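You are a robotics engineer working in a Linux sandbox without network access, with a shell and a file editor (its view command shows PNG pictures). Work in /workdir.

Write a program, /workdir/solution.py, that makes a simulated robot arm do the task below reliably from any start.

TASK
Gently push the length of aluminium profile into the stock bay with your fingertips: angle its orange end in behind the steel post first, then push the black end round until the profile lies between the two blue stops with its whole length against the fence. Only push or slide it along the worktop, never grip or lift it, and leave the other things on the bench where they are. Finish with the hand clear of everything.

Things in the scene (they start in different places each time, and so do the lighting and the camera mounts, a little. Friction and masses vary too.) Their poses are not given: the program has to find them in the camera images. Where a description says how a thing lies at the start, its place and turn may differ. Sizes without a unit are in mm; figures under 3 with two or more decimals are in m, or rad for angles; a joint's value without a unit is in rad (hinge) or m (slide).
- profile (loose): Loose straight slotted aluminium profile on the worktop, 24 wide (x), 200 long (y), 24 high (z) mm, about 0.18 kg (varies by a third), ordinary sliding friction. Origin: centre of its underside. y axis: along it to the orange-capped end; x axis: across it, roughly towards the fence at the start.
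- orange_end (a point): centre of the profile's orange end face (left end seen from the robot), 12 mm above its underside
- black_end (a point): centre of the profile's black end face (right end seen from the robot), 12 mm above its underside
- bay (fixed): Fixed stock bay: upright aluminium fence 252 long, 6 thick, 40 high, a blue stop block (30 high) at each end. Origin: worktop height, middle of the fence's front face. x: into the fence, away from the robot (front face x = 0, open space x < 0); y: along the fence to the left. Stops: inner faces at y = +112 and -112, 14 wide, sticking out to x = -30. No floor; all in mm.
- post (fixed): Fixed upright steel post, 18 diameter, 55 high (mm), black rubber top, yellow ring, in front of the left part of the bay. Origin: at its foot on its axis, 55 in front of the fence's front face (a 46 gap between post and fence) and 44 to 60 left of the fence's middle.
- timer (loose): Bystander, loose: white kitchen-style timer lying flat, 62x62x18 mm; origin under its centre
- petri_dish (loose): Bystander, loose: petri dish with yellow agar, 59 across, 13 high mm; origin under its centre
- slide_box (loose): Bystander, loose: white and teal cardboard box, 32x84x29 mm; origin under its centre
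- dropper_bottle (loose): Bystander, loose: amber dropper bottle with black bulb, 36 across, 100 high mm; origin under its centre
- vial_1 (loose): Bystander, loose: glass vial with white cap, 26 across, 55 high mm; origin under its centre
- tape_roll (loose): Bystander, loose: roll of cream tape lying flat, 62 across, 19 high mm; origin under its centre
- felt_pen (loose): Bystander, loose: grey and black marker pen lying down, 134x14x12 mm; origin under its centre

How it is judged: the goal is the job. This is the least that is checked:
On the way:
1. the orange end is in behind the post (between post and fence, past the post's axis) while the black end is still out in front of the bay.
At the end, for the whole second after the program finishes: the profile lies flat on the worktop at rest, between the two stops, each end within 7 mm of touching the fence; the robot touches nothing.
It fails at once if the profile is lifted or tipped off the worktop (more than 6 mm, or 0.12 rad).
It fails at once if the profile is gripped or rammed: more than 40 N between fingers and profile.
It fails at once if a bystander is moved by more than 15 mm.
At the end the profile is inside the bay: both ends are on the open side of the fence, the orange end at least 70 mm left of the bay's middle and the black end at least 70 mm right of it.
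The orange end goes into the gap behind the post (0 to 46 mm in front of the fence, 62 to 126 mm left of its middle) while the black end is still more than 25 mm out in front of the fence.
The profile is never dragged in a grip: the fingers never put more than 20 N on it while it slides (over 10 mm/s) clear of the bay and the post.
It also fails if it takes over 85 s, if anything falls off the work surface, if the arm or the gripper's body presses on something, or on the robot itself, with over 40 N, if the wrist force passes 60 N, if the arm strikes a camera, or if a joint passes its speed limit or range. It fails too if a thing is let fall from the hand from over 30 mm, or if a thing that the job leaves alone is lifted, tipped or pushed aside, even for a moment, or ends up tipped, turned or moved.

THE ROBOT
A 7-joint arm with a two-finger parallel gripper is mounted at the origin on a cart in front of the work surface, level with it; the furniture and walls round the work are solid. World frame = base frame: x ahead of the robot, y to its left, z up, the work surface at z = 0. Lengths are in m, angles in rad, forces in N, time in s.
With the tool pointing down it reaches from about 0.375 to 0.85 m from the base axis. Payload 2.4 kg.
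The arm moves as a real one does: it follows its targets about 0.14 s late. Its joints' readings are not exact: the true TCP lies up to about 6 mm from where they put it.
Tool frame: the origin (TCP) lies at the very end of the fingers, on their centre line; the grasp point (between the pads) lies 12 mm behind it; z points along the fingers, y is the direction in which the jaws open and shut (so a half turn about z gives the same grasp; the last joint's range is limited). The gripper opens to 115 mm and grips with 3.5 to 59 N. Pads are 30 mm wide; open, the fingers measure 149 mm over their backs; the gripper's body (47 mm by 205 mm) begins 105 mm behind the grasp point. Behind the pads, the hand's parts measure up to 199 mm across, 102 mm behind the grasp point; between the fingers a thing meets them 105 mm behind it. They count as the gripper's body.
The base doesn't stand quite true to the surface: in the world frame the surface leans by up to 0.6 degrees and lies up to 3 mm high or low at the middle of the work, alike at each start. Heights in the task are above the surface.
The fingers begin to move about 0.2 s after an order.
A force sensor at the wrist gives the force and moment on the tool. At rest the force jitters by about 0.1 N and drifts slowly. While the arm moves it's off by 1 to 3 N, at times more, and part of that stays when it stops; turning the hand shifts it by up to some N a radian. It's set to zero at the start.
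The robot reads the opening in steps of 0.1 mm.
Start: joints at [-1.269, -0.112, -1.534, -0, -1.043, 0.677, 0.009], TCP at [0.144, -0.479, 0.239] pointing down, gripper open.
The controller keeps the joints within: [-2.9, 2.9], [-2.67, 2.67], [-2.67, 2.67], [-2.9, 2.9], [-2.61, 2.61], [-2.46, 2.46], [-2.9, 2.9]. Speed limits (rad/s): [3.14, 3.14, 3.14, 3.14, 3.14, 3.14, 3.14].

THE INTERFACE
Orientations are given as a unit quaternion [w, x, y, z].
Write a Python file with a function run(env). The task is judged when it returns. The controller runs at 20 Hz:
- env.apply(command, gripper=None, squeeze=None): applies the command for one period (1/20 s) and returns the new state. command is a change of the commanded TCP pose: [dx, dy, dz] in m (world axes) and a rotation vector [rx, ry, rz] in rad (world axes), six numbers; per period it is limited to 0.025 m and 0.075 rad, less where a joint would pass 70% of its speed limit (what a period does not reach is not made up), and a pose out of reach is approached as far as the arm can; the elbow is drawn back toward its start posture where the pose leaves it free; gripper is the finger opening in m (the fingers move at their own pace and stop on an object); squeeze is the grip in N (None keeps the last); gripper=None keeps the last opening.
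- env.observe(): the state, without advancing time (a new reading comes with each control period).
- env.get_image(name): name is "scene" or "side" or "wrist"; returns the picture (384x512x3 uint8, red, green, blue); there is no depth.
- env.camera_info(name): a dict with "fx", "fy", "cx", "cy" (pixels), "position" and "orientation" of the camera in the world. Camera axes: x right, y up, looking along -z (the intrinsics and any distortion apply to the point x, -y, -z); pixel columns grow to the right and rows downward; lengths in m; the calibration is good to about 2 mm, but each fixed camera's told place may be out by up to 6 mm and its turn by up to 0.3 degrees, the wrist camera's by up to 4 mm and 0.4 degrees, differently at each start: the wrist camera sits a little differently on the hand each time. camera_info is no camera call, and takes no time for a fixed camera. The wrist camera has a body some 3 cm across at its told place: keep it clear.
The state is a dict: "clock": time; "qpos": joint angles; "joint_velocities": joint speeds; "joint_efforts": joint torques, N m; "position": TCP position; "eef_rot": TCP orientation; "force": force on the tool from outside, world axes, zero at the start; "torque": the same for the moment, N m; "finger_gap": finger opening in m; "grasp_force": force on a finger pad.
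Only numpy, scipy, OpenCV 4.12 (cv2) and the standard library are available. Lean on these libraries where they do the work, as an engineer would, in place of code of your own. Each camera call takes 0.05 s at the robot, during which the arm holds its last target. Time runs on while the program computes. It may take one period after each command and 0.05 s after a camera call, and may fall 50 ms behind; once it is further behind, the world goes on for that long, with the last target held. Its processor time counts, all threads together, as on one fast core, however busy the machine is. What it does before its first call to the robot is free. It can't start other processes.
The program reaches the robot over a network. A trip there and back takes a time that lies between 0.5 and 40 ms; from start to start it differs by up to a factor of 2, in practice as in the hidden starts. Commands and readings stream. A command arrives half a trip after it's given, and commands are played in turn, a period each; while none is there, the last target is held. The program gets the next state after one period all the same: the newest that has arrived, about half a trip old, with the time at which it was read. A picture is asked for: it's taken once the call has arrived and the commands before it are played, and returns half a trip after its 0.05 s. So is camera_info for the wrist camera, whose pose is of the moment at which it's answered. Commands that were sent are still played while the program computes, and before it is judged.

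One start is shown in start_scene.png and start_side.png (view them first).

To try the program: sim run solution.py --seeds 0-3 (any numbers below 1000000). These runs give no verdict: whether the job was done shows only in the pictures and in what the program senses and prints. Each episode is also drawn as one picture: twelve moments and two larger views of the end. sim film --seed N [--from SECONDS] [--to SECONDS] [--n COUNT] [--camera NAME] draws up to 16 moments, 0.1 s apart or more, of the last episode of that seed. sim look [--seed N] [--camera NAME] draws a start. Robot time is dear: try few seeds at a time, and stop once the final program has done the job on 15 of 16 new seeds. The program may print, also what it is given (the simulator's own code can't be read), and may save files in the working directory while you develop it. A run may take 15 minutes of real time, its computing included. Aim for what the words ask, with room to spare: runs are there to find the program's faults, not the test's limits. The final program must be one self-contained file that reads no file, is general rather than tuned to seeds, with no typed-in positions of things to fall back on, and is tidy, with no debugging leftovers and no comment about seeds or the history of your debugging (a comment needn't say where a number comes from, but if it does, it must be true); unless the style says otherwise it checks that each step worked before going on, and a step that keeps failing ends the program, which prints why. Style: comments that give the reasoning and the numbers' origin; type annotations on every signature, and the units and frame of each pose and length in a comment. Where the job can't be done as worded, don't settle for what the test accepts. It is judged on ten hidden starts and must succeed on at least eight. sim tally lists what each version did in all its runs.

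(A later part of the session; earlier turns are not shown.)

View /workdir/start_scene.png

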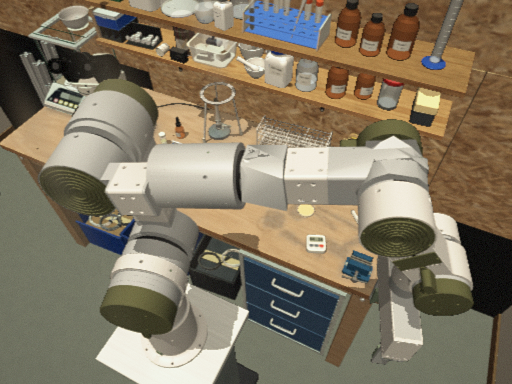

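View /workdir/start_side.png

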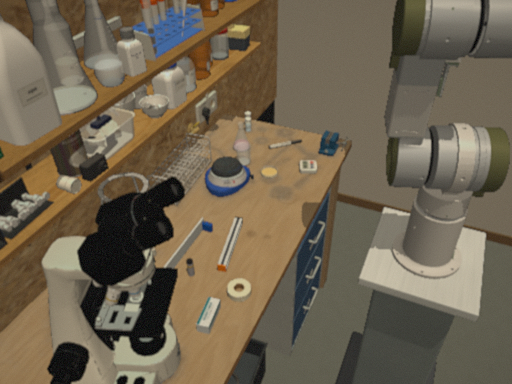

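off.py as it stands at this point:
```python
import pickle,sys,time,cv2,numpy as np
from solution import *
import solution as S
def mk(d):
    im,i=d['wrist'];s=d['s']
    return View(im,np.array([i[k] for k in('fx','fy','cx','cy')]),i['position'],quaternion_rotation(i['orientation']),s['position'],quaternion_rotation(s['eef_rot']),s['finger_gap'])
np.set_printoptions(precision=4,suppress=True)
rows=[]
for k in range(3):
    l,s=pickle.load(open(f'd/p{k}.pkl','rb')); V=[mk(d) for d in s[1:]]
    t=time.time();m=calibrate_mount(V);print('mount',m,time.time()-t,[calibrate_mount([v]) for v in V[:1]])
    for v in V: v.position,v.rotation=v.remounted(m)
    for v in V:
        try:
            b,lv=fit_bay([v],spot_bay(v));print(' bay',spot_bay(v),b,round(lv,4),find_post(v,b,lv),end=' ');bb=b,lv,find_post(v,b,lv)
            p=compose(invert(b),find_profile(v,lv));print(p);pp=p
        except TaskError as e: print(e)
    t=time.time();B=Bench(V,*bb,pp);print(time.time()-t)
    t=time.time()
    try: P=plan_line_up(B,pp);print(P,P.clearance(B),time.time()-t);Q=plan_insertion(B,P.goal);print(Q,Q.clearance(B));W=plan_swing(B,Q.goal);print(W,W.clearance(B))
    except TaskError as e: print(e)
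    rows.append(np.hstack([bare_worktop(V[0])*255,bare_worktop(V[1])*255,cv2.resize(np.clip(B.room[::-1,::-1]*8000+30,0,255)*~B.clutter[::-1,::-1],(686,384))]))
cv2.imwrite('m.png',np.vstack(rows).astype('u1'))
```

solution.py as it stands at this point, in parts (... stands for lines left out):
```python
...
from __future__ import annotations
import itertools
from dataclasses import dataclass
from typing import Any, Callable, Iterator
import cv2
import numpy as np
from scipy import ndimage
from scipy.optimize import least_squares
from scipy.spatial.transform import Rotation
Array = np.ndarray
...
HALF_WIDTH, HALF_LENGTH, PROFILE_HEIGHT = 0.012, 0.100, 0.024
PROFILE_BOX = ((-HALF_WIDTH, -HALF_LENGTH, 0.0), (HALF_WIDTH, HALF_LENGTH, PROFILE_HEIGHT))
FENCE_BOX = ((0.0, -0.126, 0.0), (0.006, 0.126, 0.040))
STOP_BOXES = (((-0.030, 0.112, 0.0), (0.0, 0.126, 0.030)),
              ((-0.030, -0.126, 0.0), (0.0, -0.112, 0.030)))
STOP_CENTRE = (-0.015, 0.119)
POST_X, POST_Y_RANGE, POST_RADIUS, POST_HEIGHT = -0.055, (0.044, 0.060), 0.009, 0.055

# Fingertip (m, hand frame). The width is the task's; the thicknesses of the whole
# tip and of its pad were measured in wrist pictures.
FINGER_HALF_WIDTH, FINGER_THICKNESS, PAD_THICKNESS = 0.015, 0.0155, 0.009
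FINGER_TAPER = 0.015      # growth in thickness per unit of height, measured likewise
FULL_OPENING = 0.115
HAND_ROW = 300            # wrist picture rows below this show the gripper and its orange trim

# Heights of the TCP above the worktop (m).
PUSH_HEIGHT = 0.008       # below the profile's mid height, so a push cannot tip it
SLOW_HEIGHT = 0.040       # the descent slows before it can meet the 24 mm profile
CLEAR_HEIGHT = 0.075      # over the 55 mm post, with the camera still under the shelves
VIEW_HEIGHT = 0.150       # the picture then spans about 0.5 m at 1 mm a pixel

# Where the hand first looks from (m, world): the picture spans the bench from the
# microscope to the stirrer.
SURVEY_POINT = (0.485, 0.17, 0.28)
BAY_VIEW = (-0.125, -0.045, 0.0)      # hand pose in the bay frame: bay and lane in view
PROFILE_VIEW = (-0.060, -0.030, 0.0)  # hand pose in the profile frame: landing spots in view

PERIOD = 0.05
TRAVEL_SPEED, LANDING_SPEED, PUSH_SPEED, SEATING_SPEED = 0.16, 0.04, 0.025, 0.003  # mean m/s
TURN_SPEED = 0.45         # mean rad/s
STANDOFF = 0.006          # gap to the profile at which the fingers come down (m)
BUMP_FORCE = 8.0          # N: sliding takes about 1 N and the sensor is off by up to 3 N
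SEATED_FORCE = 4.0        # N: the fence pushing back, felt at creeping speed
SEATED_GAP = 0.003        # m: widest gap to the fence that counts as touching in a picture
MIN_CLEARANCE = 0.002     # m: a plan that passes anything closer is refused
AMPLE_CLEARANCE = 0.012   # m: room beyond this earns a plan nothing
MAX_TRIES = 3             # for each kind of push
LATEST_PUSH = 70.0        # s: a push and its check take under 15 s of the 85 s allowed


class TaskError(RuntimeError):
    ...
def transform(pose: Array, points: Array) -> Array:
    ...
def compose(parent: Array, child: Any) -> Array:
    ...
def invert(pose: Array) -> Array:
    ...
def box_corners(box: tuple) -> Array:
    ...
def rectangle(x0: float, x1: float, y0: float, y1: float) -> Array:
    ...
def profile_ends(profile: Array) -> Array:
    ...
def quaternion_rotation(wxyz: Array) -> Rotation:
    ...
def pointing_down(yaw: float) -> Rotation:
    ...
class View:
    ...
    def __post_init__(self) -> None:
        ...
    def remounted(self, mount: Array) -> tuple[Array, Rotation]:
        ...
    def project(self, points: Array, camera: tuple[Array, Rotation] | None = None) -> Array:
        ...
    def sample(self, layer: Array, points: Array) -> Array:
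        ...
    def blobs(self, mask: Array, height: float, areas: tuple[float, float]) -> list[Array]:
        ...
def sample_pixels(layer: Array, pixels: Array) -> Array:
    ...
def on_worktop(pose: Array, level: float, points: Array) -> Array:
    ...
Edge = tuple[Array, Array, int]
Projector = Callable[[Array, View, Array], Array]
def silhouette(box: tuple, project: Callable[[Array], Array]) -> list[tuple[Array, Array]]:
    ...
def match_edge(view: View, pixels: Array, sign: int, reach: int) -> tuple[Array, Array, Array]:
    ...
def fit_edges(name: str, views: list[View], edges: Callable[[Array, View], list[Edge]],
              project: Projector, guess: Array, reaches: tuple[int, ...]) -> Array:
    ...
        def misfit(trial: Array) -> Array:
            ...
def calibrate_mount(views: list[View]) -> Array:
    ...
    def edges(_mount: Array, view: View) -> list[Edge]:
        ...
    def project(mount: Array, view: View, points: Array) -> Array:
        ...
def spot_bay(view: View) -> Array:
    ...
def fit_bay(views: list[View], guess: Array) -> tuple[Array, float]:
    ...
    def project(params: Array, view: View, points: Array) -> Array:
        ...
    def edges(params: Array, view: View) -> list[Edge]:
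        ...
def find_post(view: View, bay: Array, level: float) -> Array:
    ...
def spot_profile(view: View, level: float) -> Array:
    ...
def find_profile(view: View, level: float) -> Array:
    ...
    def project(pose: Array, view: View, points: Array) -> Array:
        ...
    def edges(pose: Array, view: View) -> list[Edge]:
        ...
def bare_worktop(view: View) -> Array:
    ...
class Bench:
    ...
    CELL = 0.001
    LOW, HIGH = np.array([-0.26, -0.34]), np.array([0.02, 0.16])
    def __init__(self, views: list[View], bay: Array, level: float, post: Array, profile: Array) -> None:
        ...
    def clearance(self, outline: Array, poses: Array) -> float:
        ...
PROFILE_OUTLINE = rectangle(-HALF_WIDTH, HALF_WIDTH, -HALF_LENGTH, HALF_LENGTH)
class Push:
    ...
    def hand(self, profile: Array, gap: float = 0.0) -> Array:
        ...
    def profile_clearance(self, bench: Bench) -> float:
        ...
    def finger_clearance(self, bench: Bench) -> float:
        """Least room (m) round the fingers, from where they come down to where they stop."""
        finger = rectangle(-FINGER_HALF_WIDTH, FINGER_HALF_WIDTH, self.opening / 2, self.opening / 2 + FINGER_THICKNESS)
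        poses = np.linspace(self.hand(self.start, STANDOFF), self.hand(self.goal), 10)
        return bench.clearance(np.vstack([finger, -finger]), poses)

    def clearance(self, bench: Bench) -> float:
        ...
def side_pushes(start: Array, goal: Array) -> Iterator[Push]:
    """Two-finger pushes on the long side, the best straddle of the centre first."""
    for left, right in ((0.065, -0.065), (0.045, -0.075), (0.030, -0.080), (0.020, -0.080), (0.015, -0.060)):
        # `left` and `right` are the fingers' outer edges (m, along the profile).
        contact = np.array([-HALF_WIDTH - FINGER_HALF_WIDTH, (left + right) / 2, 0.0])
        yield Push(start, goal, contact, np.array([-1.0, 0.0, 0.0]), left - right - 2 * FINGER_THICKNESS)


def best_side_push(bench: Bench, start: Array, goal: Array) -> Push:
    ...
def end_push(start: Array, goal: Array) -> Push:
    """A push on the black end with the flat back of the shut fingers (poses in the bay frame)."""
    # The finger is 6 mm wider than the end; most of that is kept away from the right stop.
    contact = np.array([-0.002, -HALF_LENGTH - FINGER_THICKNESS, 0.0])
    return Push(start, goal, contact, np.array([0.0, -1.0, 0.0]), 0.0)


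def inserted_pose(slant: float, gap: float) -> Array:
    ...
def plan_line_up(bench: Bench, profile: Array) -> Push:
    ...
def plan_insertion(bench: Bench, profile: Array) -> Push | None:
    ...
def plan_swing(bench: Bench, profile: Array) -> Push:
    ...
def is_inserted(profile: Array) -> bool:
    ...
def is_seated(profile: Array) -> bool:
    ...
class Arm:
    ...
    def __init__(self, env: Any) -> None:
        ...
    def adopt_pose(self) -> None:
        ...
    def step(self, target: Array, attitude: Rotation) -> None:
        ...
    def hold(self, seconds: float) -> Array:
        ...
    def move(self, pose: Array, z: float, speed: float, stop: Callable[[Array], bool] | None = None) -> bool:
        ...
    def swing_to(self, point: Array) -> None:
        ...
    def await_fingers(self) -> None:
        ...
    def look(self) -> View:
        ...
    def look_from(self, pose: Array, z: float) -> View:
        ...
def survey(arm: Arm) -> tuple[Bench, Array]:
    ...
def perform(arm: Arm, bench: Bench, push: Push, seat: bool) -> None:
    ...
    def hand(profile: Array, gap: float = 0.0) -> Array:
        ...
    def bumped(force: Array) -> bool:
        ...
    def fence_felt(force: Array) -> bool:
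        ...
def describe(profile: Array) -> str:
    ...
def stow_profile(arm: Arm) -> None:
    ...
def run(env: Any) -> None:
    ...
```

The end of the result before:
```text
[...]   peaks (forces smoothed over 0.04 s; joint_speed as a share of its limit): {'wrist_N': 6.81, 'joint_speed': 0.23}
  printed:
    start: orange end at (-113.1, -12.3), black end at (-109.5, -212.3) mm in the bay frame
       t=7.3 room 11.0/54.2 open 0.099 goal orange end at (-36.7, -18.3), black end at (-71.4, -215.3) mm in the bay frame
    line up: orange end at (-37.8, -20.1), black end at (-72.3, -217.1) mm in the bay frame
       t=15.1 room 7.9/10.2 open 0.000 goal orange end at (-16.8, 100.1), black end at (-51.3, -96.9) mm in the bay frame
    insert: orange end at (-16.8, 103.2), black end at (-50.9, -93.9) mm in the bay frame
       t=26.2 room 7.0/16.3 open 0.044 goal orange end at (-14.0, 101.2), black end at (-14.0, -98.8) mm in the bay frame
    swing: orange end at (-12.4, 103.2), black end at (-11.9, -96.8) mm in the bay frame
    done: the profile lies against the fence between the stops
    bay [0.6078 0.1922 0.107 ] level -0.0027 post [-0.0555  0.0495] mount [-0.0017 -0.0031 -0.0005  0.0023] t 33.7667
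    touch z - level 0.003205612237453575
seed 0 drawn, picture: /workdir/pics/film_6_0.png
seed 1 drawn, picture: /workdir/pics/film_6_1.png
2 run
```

```bash
cd /workdir; cat > show.py <<'E'
import pickle,glob,os,sys,cv2,numpy as np
n=int(sys.argv[1]); fs=sorted(glob.glob('d/r*.pkl'),key=os.path.getmtime)[-n:]
rows=[];pl=[]
for f in fs:
    log,shots,P=pickle.load(open(f,'rb'))
    ims=[s['wrist'][0][:330] for s in shots][1:]
    ims=(ims[:2]+ims[2:][-3:]+[ims[0]*0]*5)[:5]
    rows.append(np.hstack([cv2.resize(i,None,fx=.78,fy=.78,interpolation=cv2.INTER_AREA) for i in ims]))
    t=np.array([s['clock'] for c,s in log]);F=np.array([s['force'] for c,s in log]);z=np.array([s['position'][2] for c,s in log])
    im=np.full((240,1800,3),255,'u1')
    for k in range(-10,11,2): cv2.line(im,(0,120-k*12),(1800,120-k*12),(220,220,220))
    for k,col in enumerate([(0,0,255),(0,160,0),(255,0,0)]): cv2.polylines(im,[np.c_[t*40,120-F[:,k]*12].astype('i')],False,col)
    cv2.polylines(im,[np.c_[t*40,235-z*1000].astype('i')],False,(0,0,0)); pl.append(im)
cv2.imwrite('m.png',np.vstack(rows)[...,::-1]); cv2.imwrite('m2.png',np.vstack(pl))
E
python3 show.py 2
```

View /workdir/m.png

View /workdir/m2.png

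View /workdir/pics/film_6_1.png

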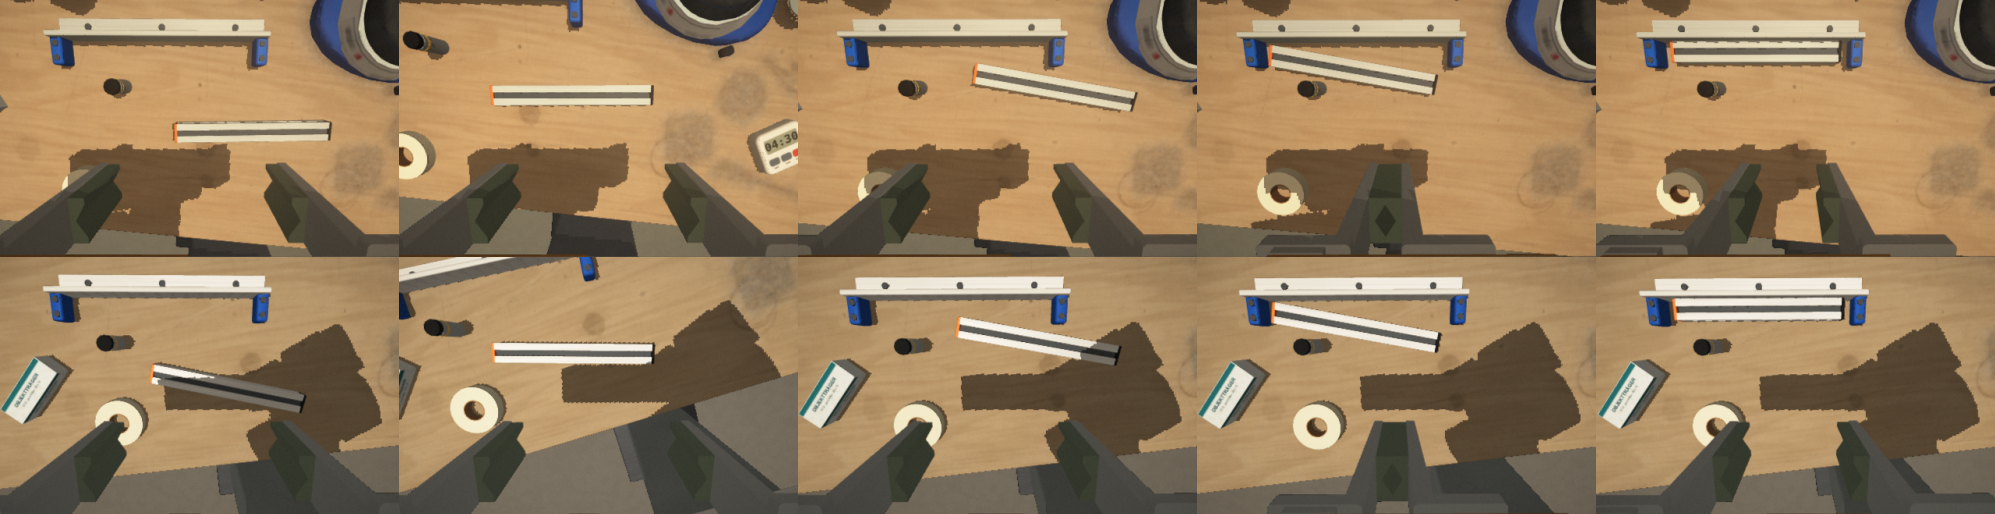

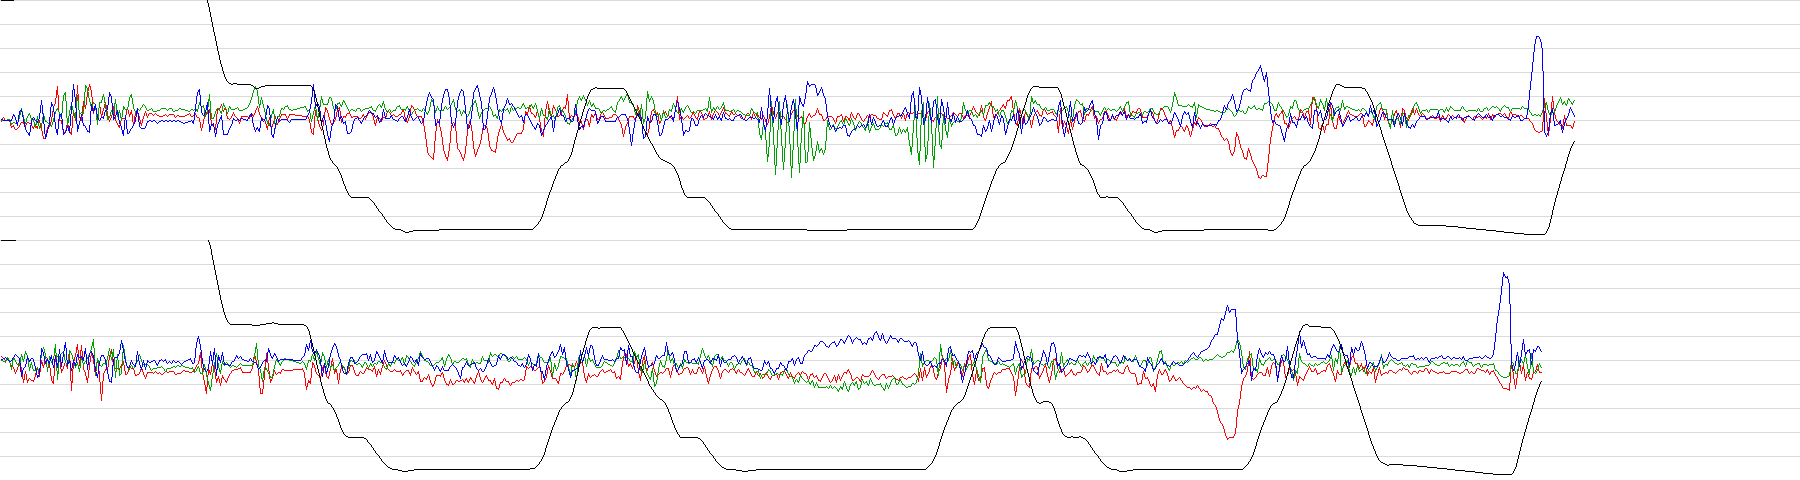

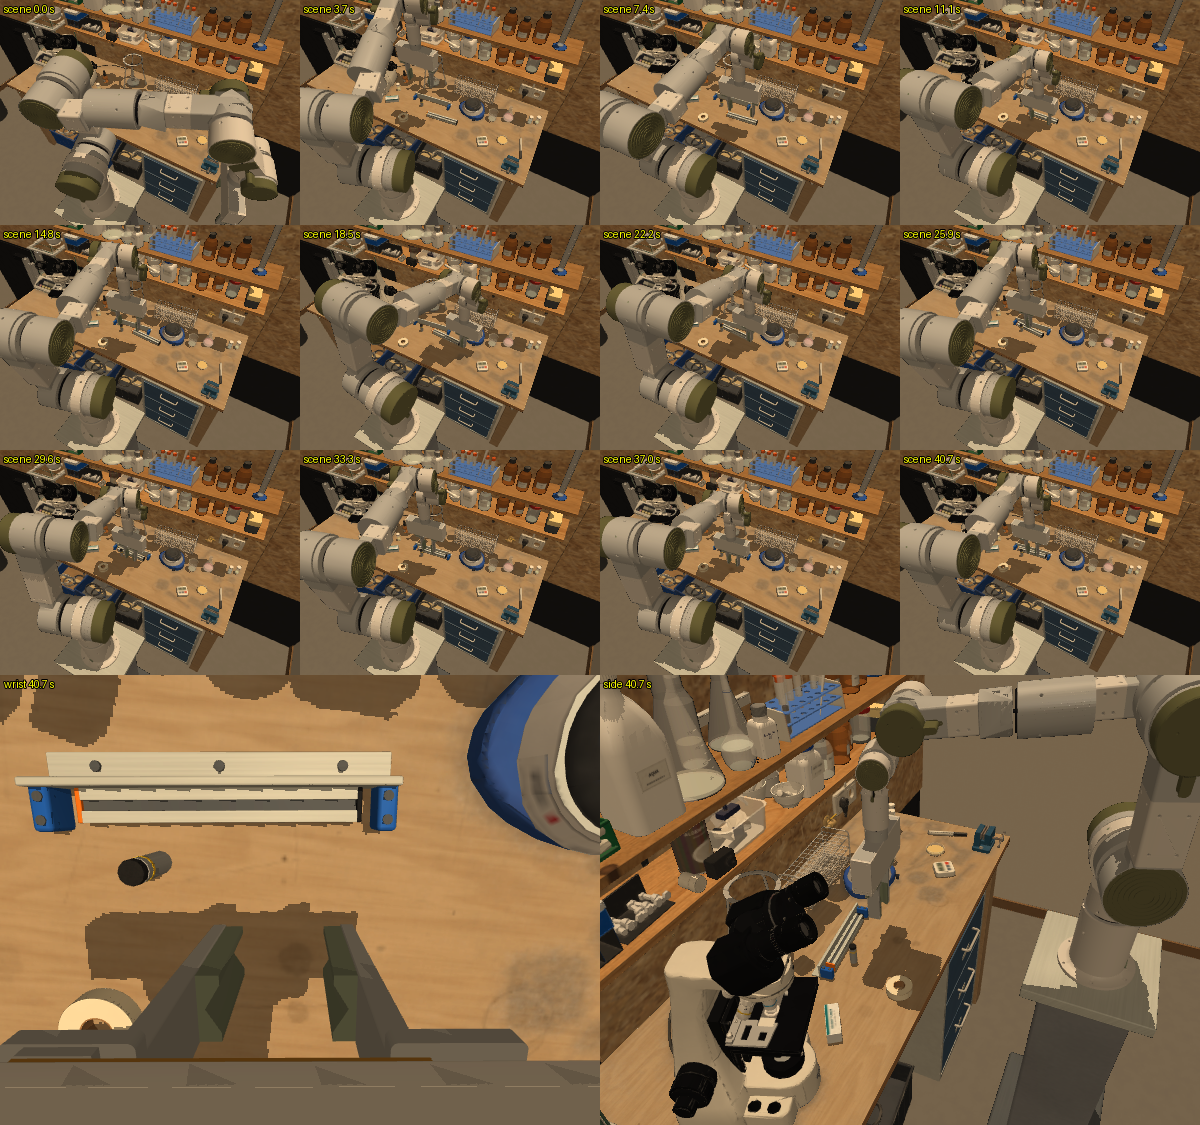

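```bash
cd /workdir; python3 - <<'E'
s=open('solution.py').read()
s=s.replace('''PUSH_HEIGHT = 0.008       # below the profile's mid height, so a push cannot tip it
''','''PUSH_HEIGHT = 0.011       # low on the 24 mm face, so that a push does not tip it
''')
s=s.replace('''FULL_OPENING = 0.115
''','''FINGER_BACK = 0.017       # pad face to finger back: (149 - 115) / 2 mm, from the task
FULL_OPENING = 0.115
''')
s=s.replace("-HALF_LENGTH - FINGER_THICKNESS, 0.0","-HALF_LENGTH - FINGER_BACK, 0.0")
s=s.replace("self.opening / 2, self.opening / 2 + FINGER_THICKNESS)","self.opening / 2, self.opening / 2 + FINGER_BACK)")
s=s.replace("left - right - 2 * FINGER_THICKNESS","left - right - 2 * FINGER_BACK")
s=s.replace("SEATED_GAP = 0.003 ","SEATED_GAP = 0.002 ").replace("SEATED_FORCE = 4.0","SEATED_FORCE = 5.0")
open('solution.py','w').write(s)
E
cat solution.py rec.py > dev.py; echo "TOUCH=1" >> dev.py; sim run dev.py --seeds 14,35,25,31,29 | grep -v drawn; python3 show.py 5
```

View /workdir/m.png

View /workdir/m2.png

```text
seed 14: ran (40.27 s, 0.25 s of it while the program computed)
  peaks (forces smoothed over 0.04 s; joint_speed as a share of its limit): {'wrist_N': 7.3, 'joint_speed': 0.23}
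  printed:
    start: orange end at (-96.2, 4.4), black end at (-130.4, -192.6) mm in the bay frame
       t=7.1 room 14.6/51.8 open 0.096 goal orange end at (-36.5, -6.5), black end at (-74.7, -202.9) mm in the bay frame
    line up: orange end at (-37.2, -8.9), black end at (-74.9, -205.3) mm in the bay frame
       t=14.9 room 7.6/10.6 open 0.000 goal orange end at (-16.8, 100.3), black end at (-54.5, -96.1) mm in the bay frame
    insert: orange end at (-16.5, 103.4), black end at (-54.2, -93.1) mm in the bay frame
       t=25.3 room 7.0/12.5 open 0.066 goal orange end at (-14.0, 101.1), black end at (-14.0, -98.9) mm in the bay frame
    swing: orange end at (-12.2, 103.4), black end at (-12.0, -96.6) mm in the bay frame
    done: the profile lies against the fence between the stops
    bay [0.6255 0.1843 0.0852] level -0.0024 post [-0.0555  0.0515] mount [-0.0019  0.0007 -0.0003  0.0004] t 33.3417
    touch z - level 0.0030543143342150083
seed 35: ran (6.02 s)
  peaks (forces smoothed over 0.04 s; joint_speed as a share of its limit): {'wrist_N': 0.55, 'joint_speed': 0.23}
  printed:
    gave up: the profile is not in the picture
seed 25: ran (41.44 s, 0.23 s of it while the program computed)
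  peaks (forces smoothed over 0.04 s; joint_speed as a share of its limit): {'wrist_N': 7.9, 'joint_speed': 0.23}
  printed:
    start: orange end at (-141.2, -6.5), black end at (-107.9, -203.7) mm in the bay frame
       t=7.4 room 11.0/35.0 open 0.096 goal orange end at (-34.7, -6.8), black end at (-69.4, -203.8) mm in the bay frame
    line up: orange end at (-35.3, -8.8), black end at (-67.1, -206.2) mm in the bay frame
       t=15.7 room 8.5/8.0 open 0.000 goal orange end at (-16.8, 99.9), black end at (-48.6, -97.6) mm in the bay frame
    insert: orange end at (-20.1, 103.8), black end at (-48.5, -94.2) mm in the bay frame
       t=26.1 room 7.0/14.0 open 0.041 goal orange end at (-14.0, 102.1), black end at (-14.0, -97.9) mm in the bay frame
    swing: orange end at (-12.5, 103.1), black end at (-12.4, -96.9) mm in the bay frame
    done: the profile lies against the fence between the stops
    bay [ 0.5603  0.2587 -0.0172] level 0.0019 post [-0.056  0.046] mount [-0.0017 -0.0006 -0.0048 -0.0121] t 33.5083
    touch z - level -0.00112514665180301
seed 31: ran (39.17 s, 0.26 s of it while the program computed)
  peaks (forces smoothed over 0.04 s; joint_speed as a share of its limit): {'wrist_N': 7.42, 'joint_speed': 0.23}
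  printed:
    start: orange end at (-120.6, -4.1), black end at (-81.8, -200.3) mm in the bay frame
       t=7.2 room 11.2/47.0 open 0.096 goal orange end at (-34.0, -3.2), black end at (-68.8, -200.2) mm in the bay frame
    line up: orange end at (-34.7, -5.0), black end at (-68.7, -202.1) mm in the bay frame
       t=14.7 room 7.5/10.0 open 0.000 goal orange end at (-16.8, 100.0), black end at (-50.9, -97.0) mm in the bay frame
    insert: orange end at (-15.6, 103.6), black end at (-49.3, -93.5) mm in the bay frame
       t=25.0 room 7.0/10.5 open 0.041 goal orange end at (-14.0, 101.6), black end at (-14.0, -98.4) mm in the bay frame
    swing: orange end at (-12.2, 103.6), black end at (-12.1, -96.4) mm in the bay frame
    done: the profile lies against the fence between the stops
    bay [ 0.6198  0.1963 -0.0064] level -0.0037 post [-0.0555  0.044 ] mount [ 0.0019  0.0033 -0.0004 -0.0039] t 32.5583
    touch z - level 0.004334097776008448
seed 29: ran (40.7 s, 0.23 s of it while the program computed)
  peaks (forces smoothed over 0.04 s; joint_speed as a share of its limit): {'wrist_N': 7.79, 'joint_speed': 0.23}
  printed:
    start: orange end at (-130.0, -5.6), black end at (-120.4, -205.4) mm in the bay frame
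       t=7.4 room 11.0/34.1 open 0.096 goal orange end at (-35.5, -11.6), black end at (-70.2, -208.5) mm in the bay frame
    line up: orange end at (-35.4, -13.4), black end at (-70.3, -210.3) mm in the bay frame
       t=15.8 room 8.8/9.1 open 0.000 goal orange end at (-14.8, 100.1), black end at (-49.8, -96.8) mm in the bay frame
    insert: orange end at (-15.2, 103.6), black end at (-49.9, -93.3) mm in the bay frame
       t=26.4 room 7.0/9.5 open 0.041 goal orange end at (-14.0, 101.6), black end at (-14.0, -98.4) mm in the bay frame
    swing: orange end at (-11.9, 103.6), black end at (-12.5, -96.4) mm in the bay frame
    done: the profile lies against the fence between the stops
    bay [ 0.6312  0.2853 -0.0569] level -0.0024 post [-0.0555  0.0435] mount [-0.0024 -0.0003  0.0009  0.0071] t 33.9
    touch z - level 0.0035951953158573986
5 run
Traceback (most recent call last):
  File "/workdir/show.py", line 7, in <module>
    ims=(ims[:2]+ims[2:][-3:]+[ims[0]*0]*5)[:5]
                               ~~~^^^
IndexError: list index out of range
```

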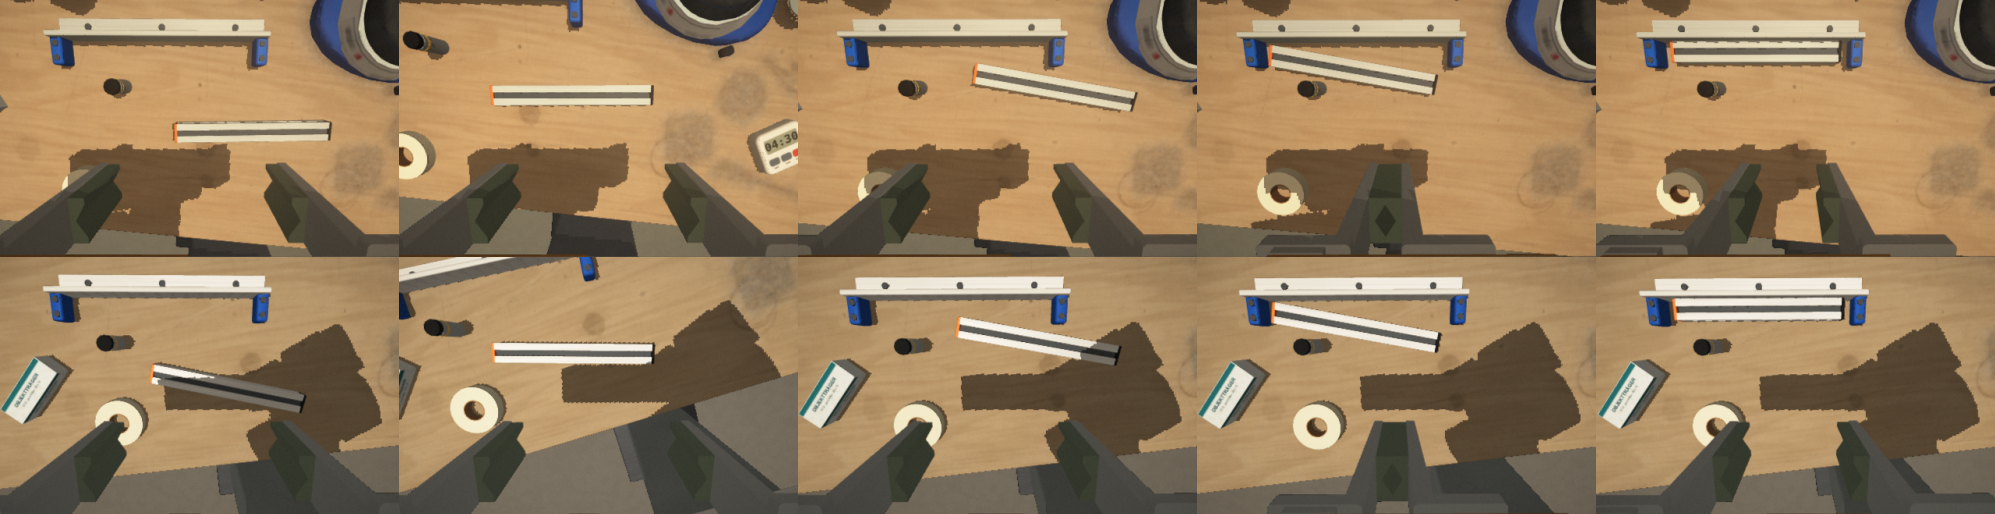

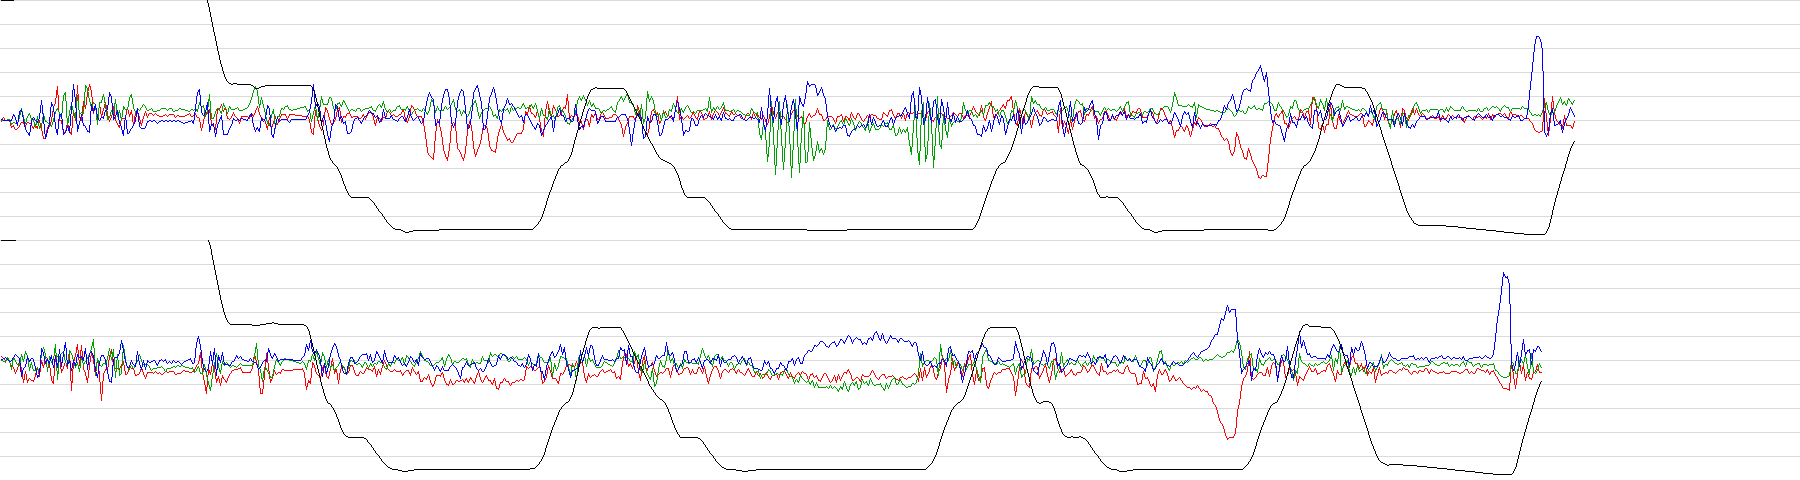

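```bash
cd /workdir; sed -i "s/ims=\[s\['wrist'\]\[0\]\[:330\] for s in shots\]\[1:\]/ims=[s['wrist'][0][:330] for s in shots]; ims=ims[1:] or ims/" show.py; python3 show.py 5; grep -n FINGER_BACK solution.py
cat > off.py <<'E'
import pickle,sys,time,cv2,glob,os,numpy as np
from solution import *
def mk(d):
    im,i=d['wrist'];s=d['s']
    return View(im,np.array([i[k] for k in('fx','fy','cx','cy')]),i['position'],quaternion_rotation(i['orientation']),s['position'],quaternion_rotation(s['eef_rot']),s['finger_gap'])
np.set_printoptions(precision=4,suppress=True,linewidth=200)
fs=sorted(glob.glob('d/r*.pkl'),key=os.path.getmtime)
def load(f):
    log,shots,P=pickle.load(open(f,'rb')); return log,[mk(d) for d in shots],P
E
python3 - <<'E'
from off import *
a=[]
for f in fs:
    log,V,P=load(f); print(f,len(V))
    if len(V)==1:
        v=V[0]; a=[v.image,np.dstack([np.clip(x*400+128,0,255).astype('u1') for x in (v.warmth,)*3]),np.dstack([np.clip(x*400+128,0,255).astype('u1') for x in (v.redness,)*3])]
        print(v.image[120:170:2,0,0].shape); m=(v.warmth>.15)&(v.redness>.1); print(cv2.connectedComponentsWithStats(m.astype('u1'))[2]); continue
    for v in V:
        try: print('  ',calibrate_mount([v]))
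        except TaskError as e: print('  ',e)
cv2.imwrite('m3.png',np.hstack(a)[...,::-1])
E
```

View /workdir/m.png

View /workdir/m2.png

View /workdir/m3.png

```text
48:FINGER_BACK = 0.017       # pad face to finger back: (149 - 115) / 2 mm, from the task
450:        finger = rectangle(-FINGER_HALF_WIDTH, FINGER_HALF_WIDTH, self.opening / 2, self.opening / 2 + FINGER_BACK)
464:        yield Push(start, goal, contact, np.array([-1.0, 0.0, 0.0]), left - right - 2 * FINGER_BACK)
475:    contact = np.array([-0.002, -HALF_LENGTH - FINGER_BACK, 0.0])
d/r218256606.pkl 6
   [-0.0017 -0.003  -0.0007  0.0022]
   [-0.0017 -0.0031 -0.0005  0.0026]
   [-0.0016 -0.0031 -0.0002  0.0023]
   [-0.0013 -0.0032 -0.0002  0.0026]
   [-0.0016 -0.003  -0.0005 -0.0002]
   [-0.0018 -0.0026 -0.0003 -0.0007]
d/r218257521.pkl 6
   [-0.0021  0.0003  0.0003  0.0071]
   [-0.0022 -0.      0.0006  0.0089]
   [ 0.0036 -0.0046 -0.0012  0.0842]
   [-0.0021  0.0003 -0.0002  0.0068]
   [-0.0025  0.0002 -0.0007  0.0074]
   [-0.0022  0.0002  0.0016  0.0099]
d/r218336818.pkl 1
(25,)
[[     0      0    512    384 195756]
 [    51      0      1      1      1]
 [    57      0     43     33    657]
 [    46     21      1      1      1]
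 [   414     69      2      2      4]
 [   222    112      1      6      6]
 [   222    119      3      4      9]
 [   222    124      1      1      1]
 [    11    323      6      1      6]
 [    18    323      5      1      5]
 [    24    323      3      2      3]
 [    28    323      2      1      2]
 [    32    323      2      1      2]
 [    35    322     11      2     12]
 [    47    323      3      1      3]
 [    51    323      1      1      1]
 [    53    323      3      1      3]
 [    58    323      2      1      2]
 [    62    323      3      1      3]
 [    66    323      1      1      1]
 [    70    322      6      2      6]
 [    79    323      2      1      2]
 [    82    323      1      1      1]
 [    85    323      1      1      1]
 [    87    323      2      1      2]
 [    90    323      1      1      1]
 [    92    323      1      1      1]
 [    94    323      2      1      2]
 [    97    323      3      1      3]
 [   101    323      1      1      1]
 [   103    323      1      1      1]
 [   105    323      2      1      2]
 [   109    323      3      1      3]
 [   115    323      1      1      1]
 [   117    323      2      1      2]
 [   120    323     10      1     10]
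 [   131    322      1      2      2]
 [   133    322      9      2     12]
 [   143    322     10      2     13]
 [   155    322      4      2      6]
 [   160    322      8      2     11]
 [   175    322      1      1      1]
 [   179    322      1      1      1]
 [   181    322      5      1      5]
 [   187    322      2      1      2]
 [   190    322      1      1      1]
 [   192    322      7      1      7]
 [   201    322      1      1      1]
 [   206    322      1      1      1]
 [   208    322      1      1      1]
 [   210    322      2      1      2]
 [   213    322      1      1      1]
 [   216    322      1      1      1]
 [   218    322      2      1      2]
 [   221    322      3      1      3]
 [   225    322      1      1      1]
 [   227    322      2      1      2]
 [   230    322      3      1      3]
 [   235    322      1      1      1]
 [   237    322      3      1      3]
 [   247    322      6      1      6]
 [   254    322      1      1      1]
 [     9    324      1      1      1]]
d/r218378930.pkl 6
   [-0.0018  0.0006 -0.0002  0.0012]
   [-0.002   0.0007 -0.0002  0.001 ]
   [-0.0019  0.001  -0.0007 -0.0008]
   [-0.0015  0.0008 -0.0002 -0.0009]
   [-0.002   0.0002 -0.0012  0.0039]
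   [-0.0018  0.0008 -0.0005 -0.0012]
d/r218379166.pkl 6
   [ 0.0018  0.0033 -0.0006 -0.0042]
   [ 0.0018  0.0034 -0.0006 -0.0037]
   [ 0.002   0.0033 -0.0002 -0.0042]
   [ 0.0023  0.0031  0.0001 -0.0039]
   [ 0.0018  0.0038 -0.0015 -0.0168]
   [ 0.0018  0.0037 -0.0014 -0.0107]
d/r218381421.pkl 6
   [-0.0014 -0.0031 -0.0008  0.0048]
   [-0.0016 -0.0032 -0.0008  0.0027]
   [ 0.0013 -0.003   0.0038 -0.0174]
   [-0.0015 -0.0029 -0.0011  0.0011]
   [-0.0018 -0.0028 -0.0017 -0.0012]
   [ 0.0014 -0.0027  0.0077 -0.0225]
d/r218390943.pkl 6
   [-0.0023 -0.0004  0.0009  0.0071]
   [-0.0024 -0.0003  0.0007  0.0071]
   [-0.0029  0.0038 -0.0056 -0.0171]
   [-0.002  -0.0006  0.0013  0.0079]
   [-0.0021 -0.0003  0.0005  0.0052]
   [-0.0026 -0.0004 -0.0005  0.0076]
```

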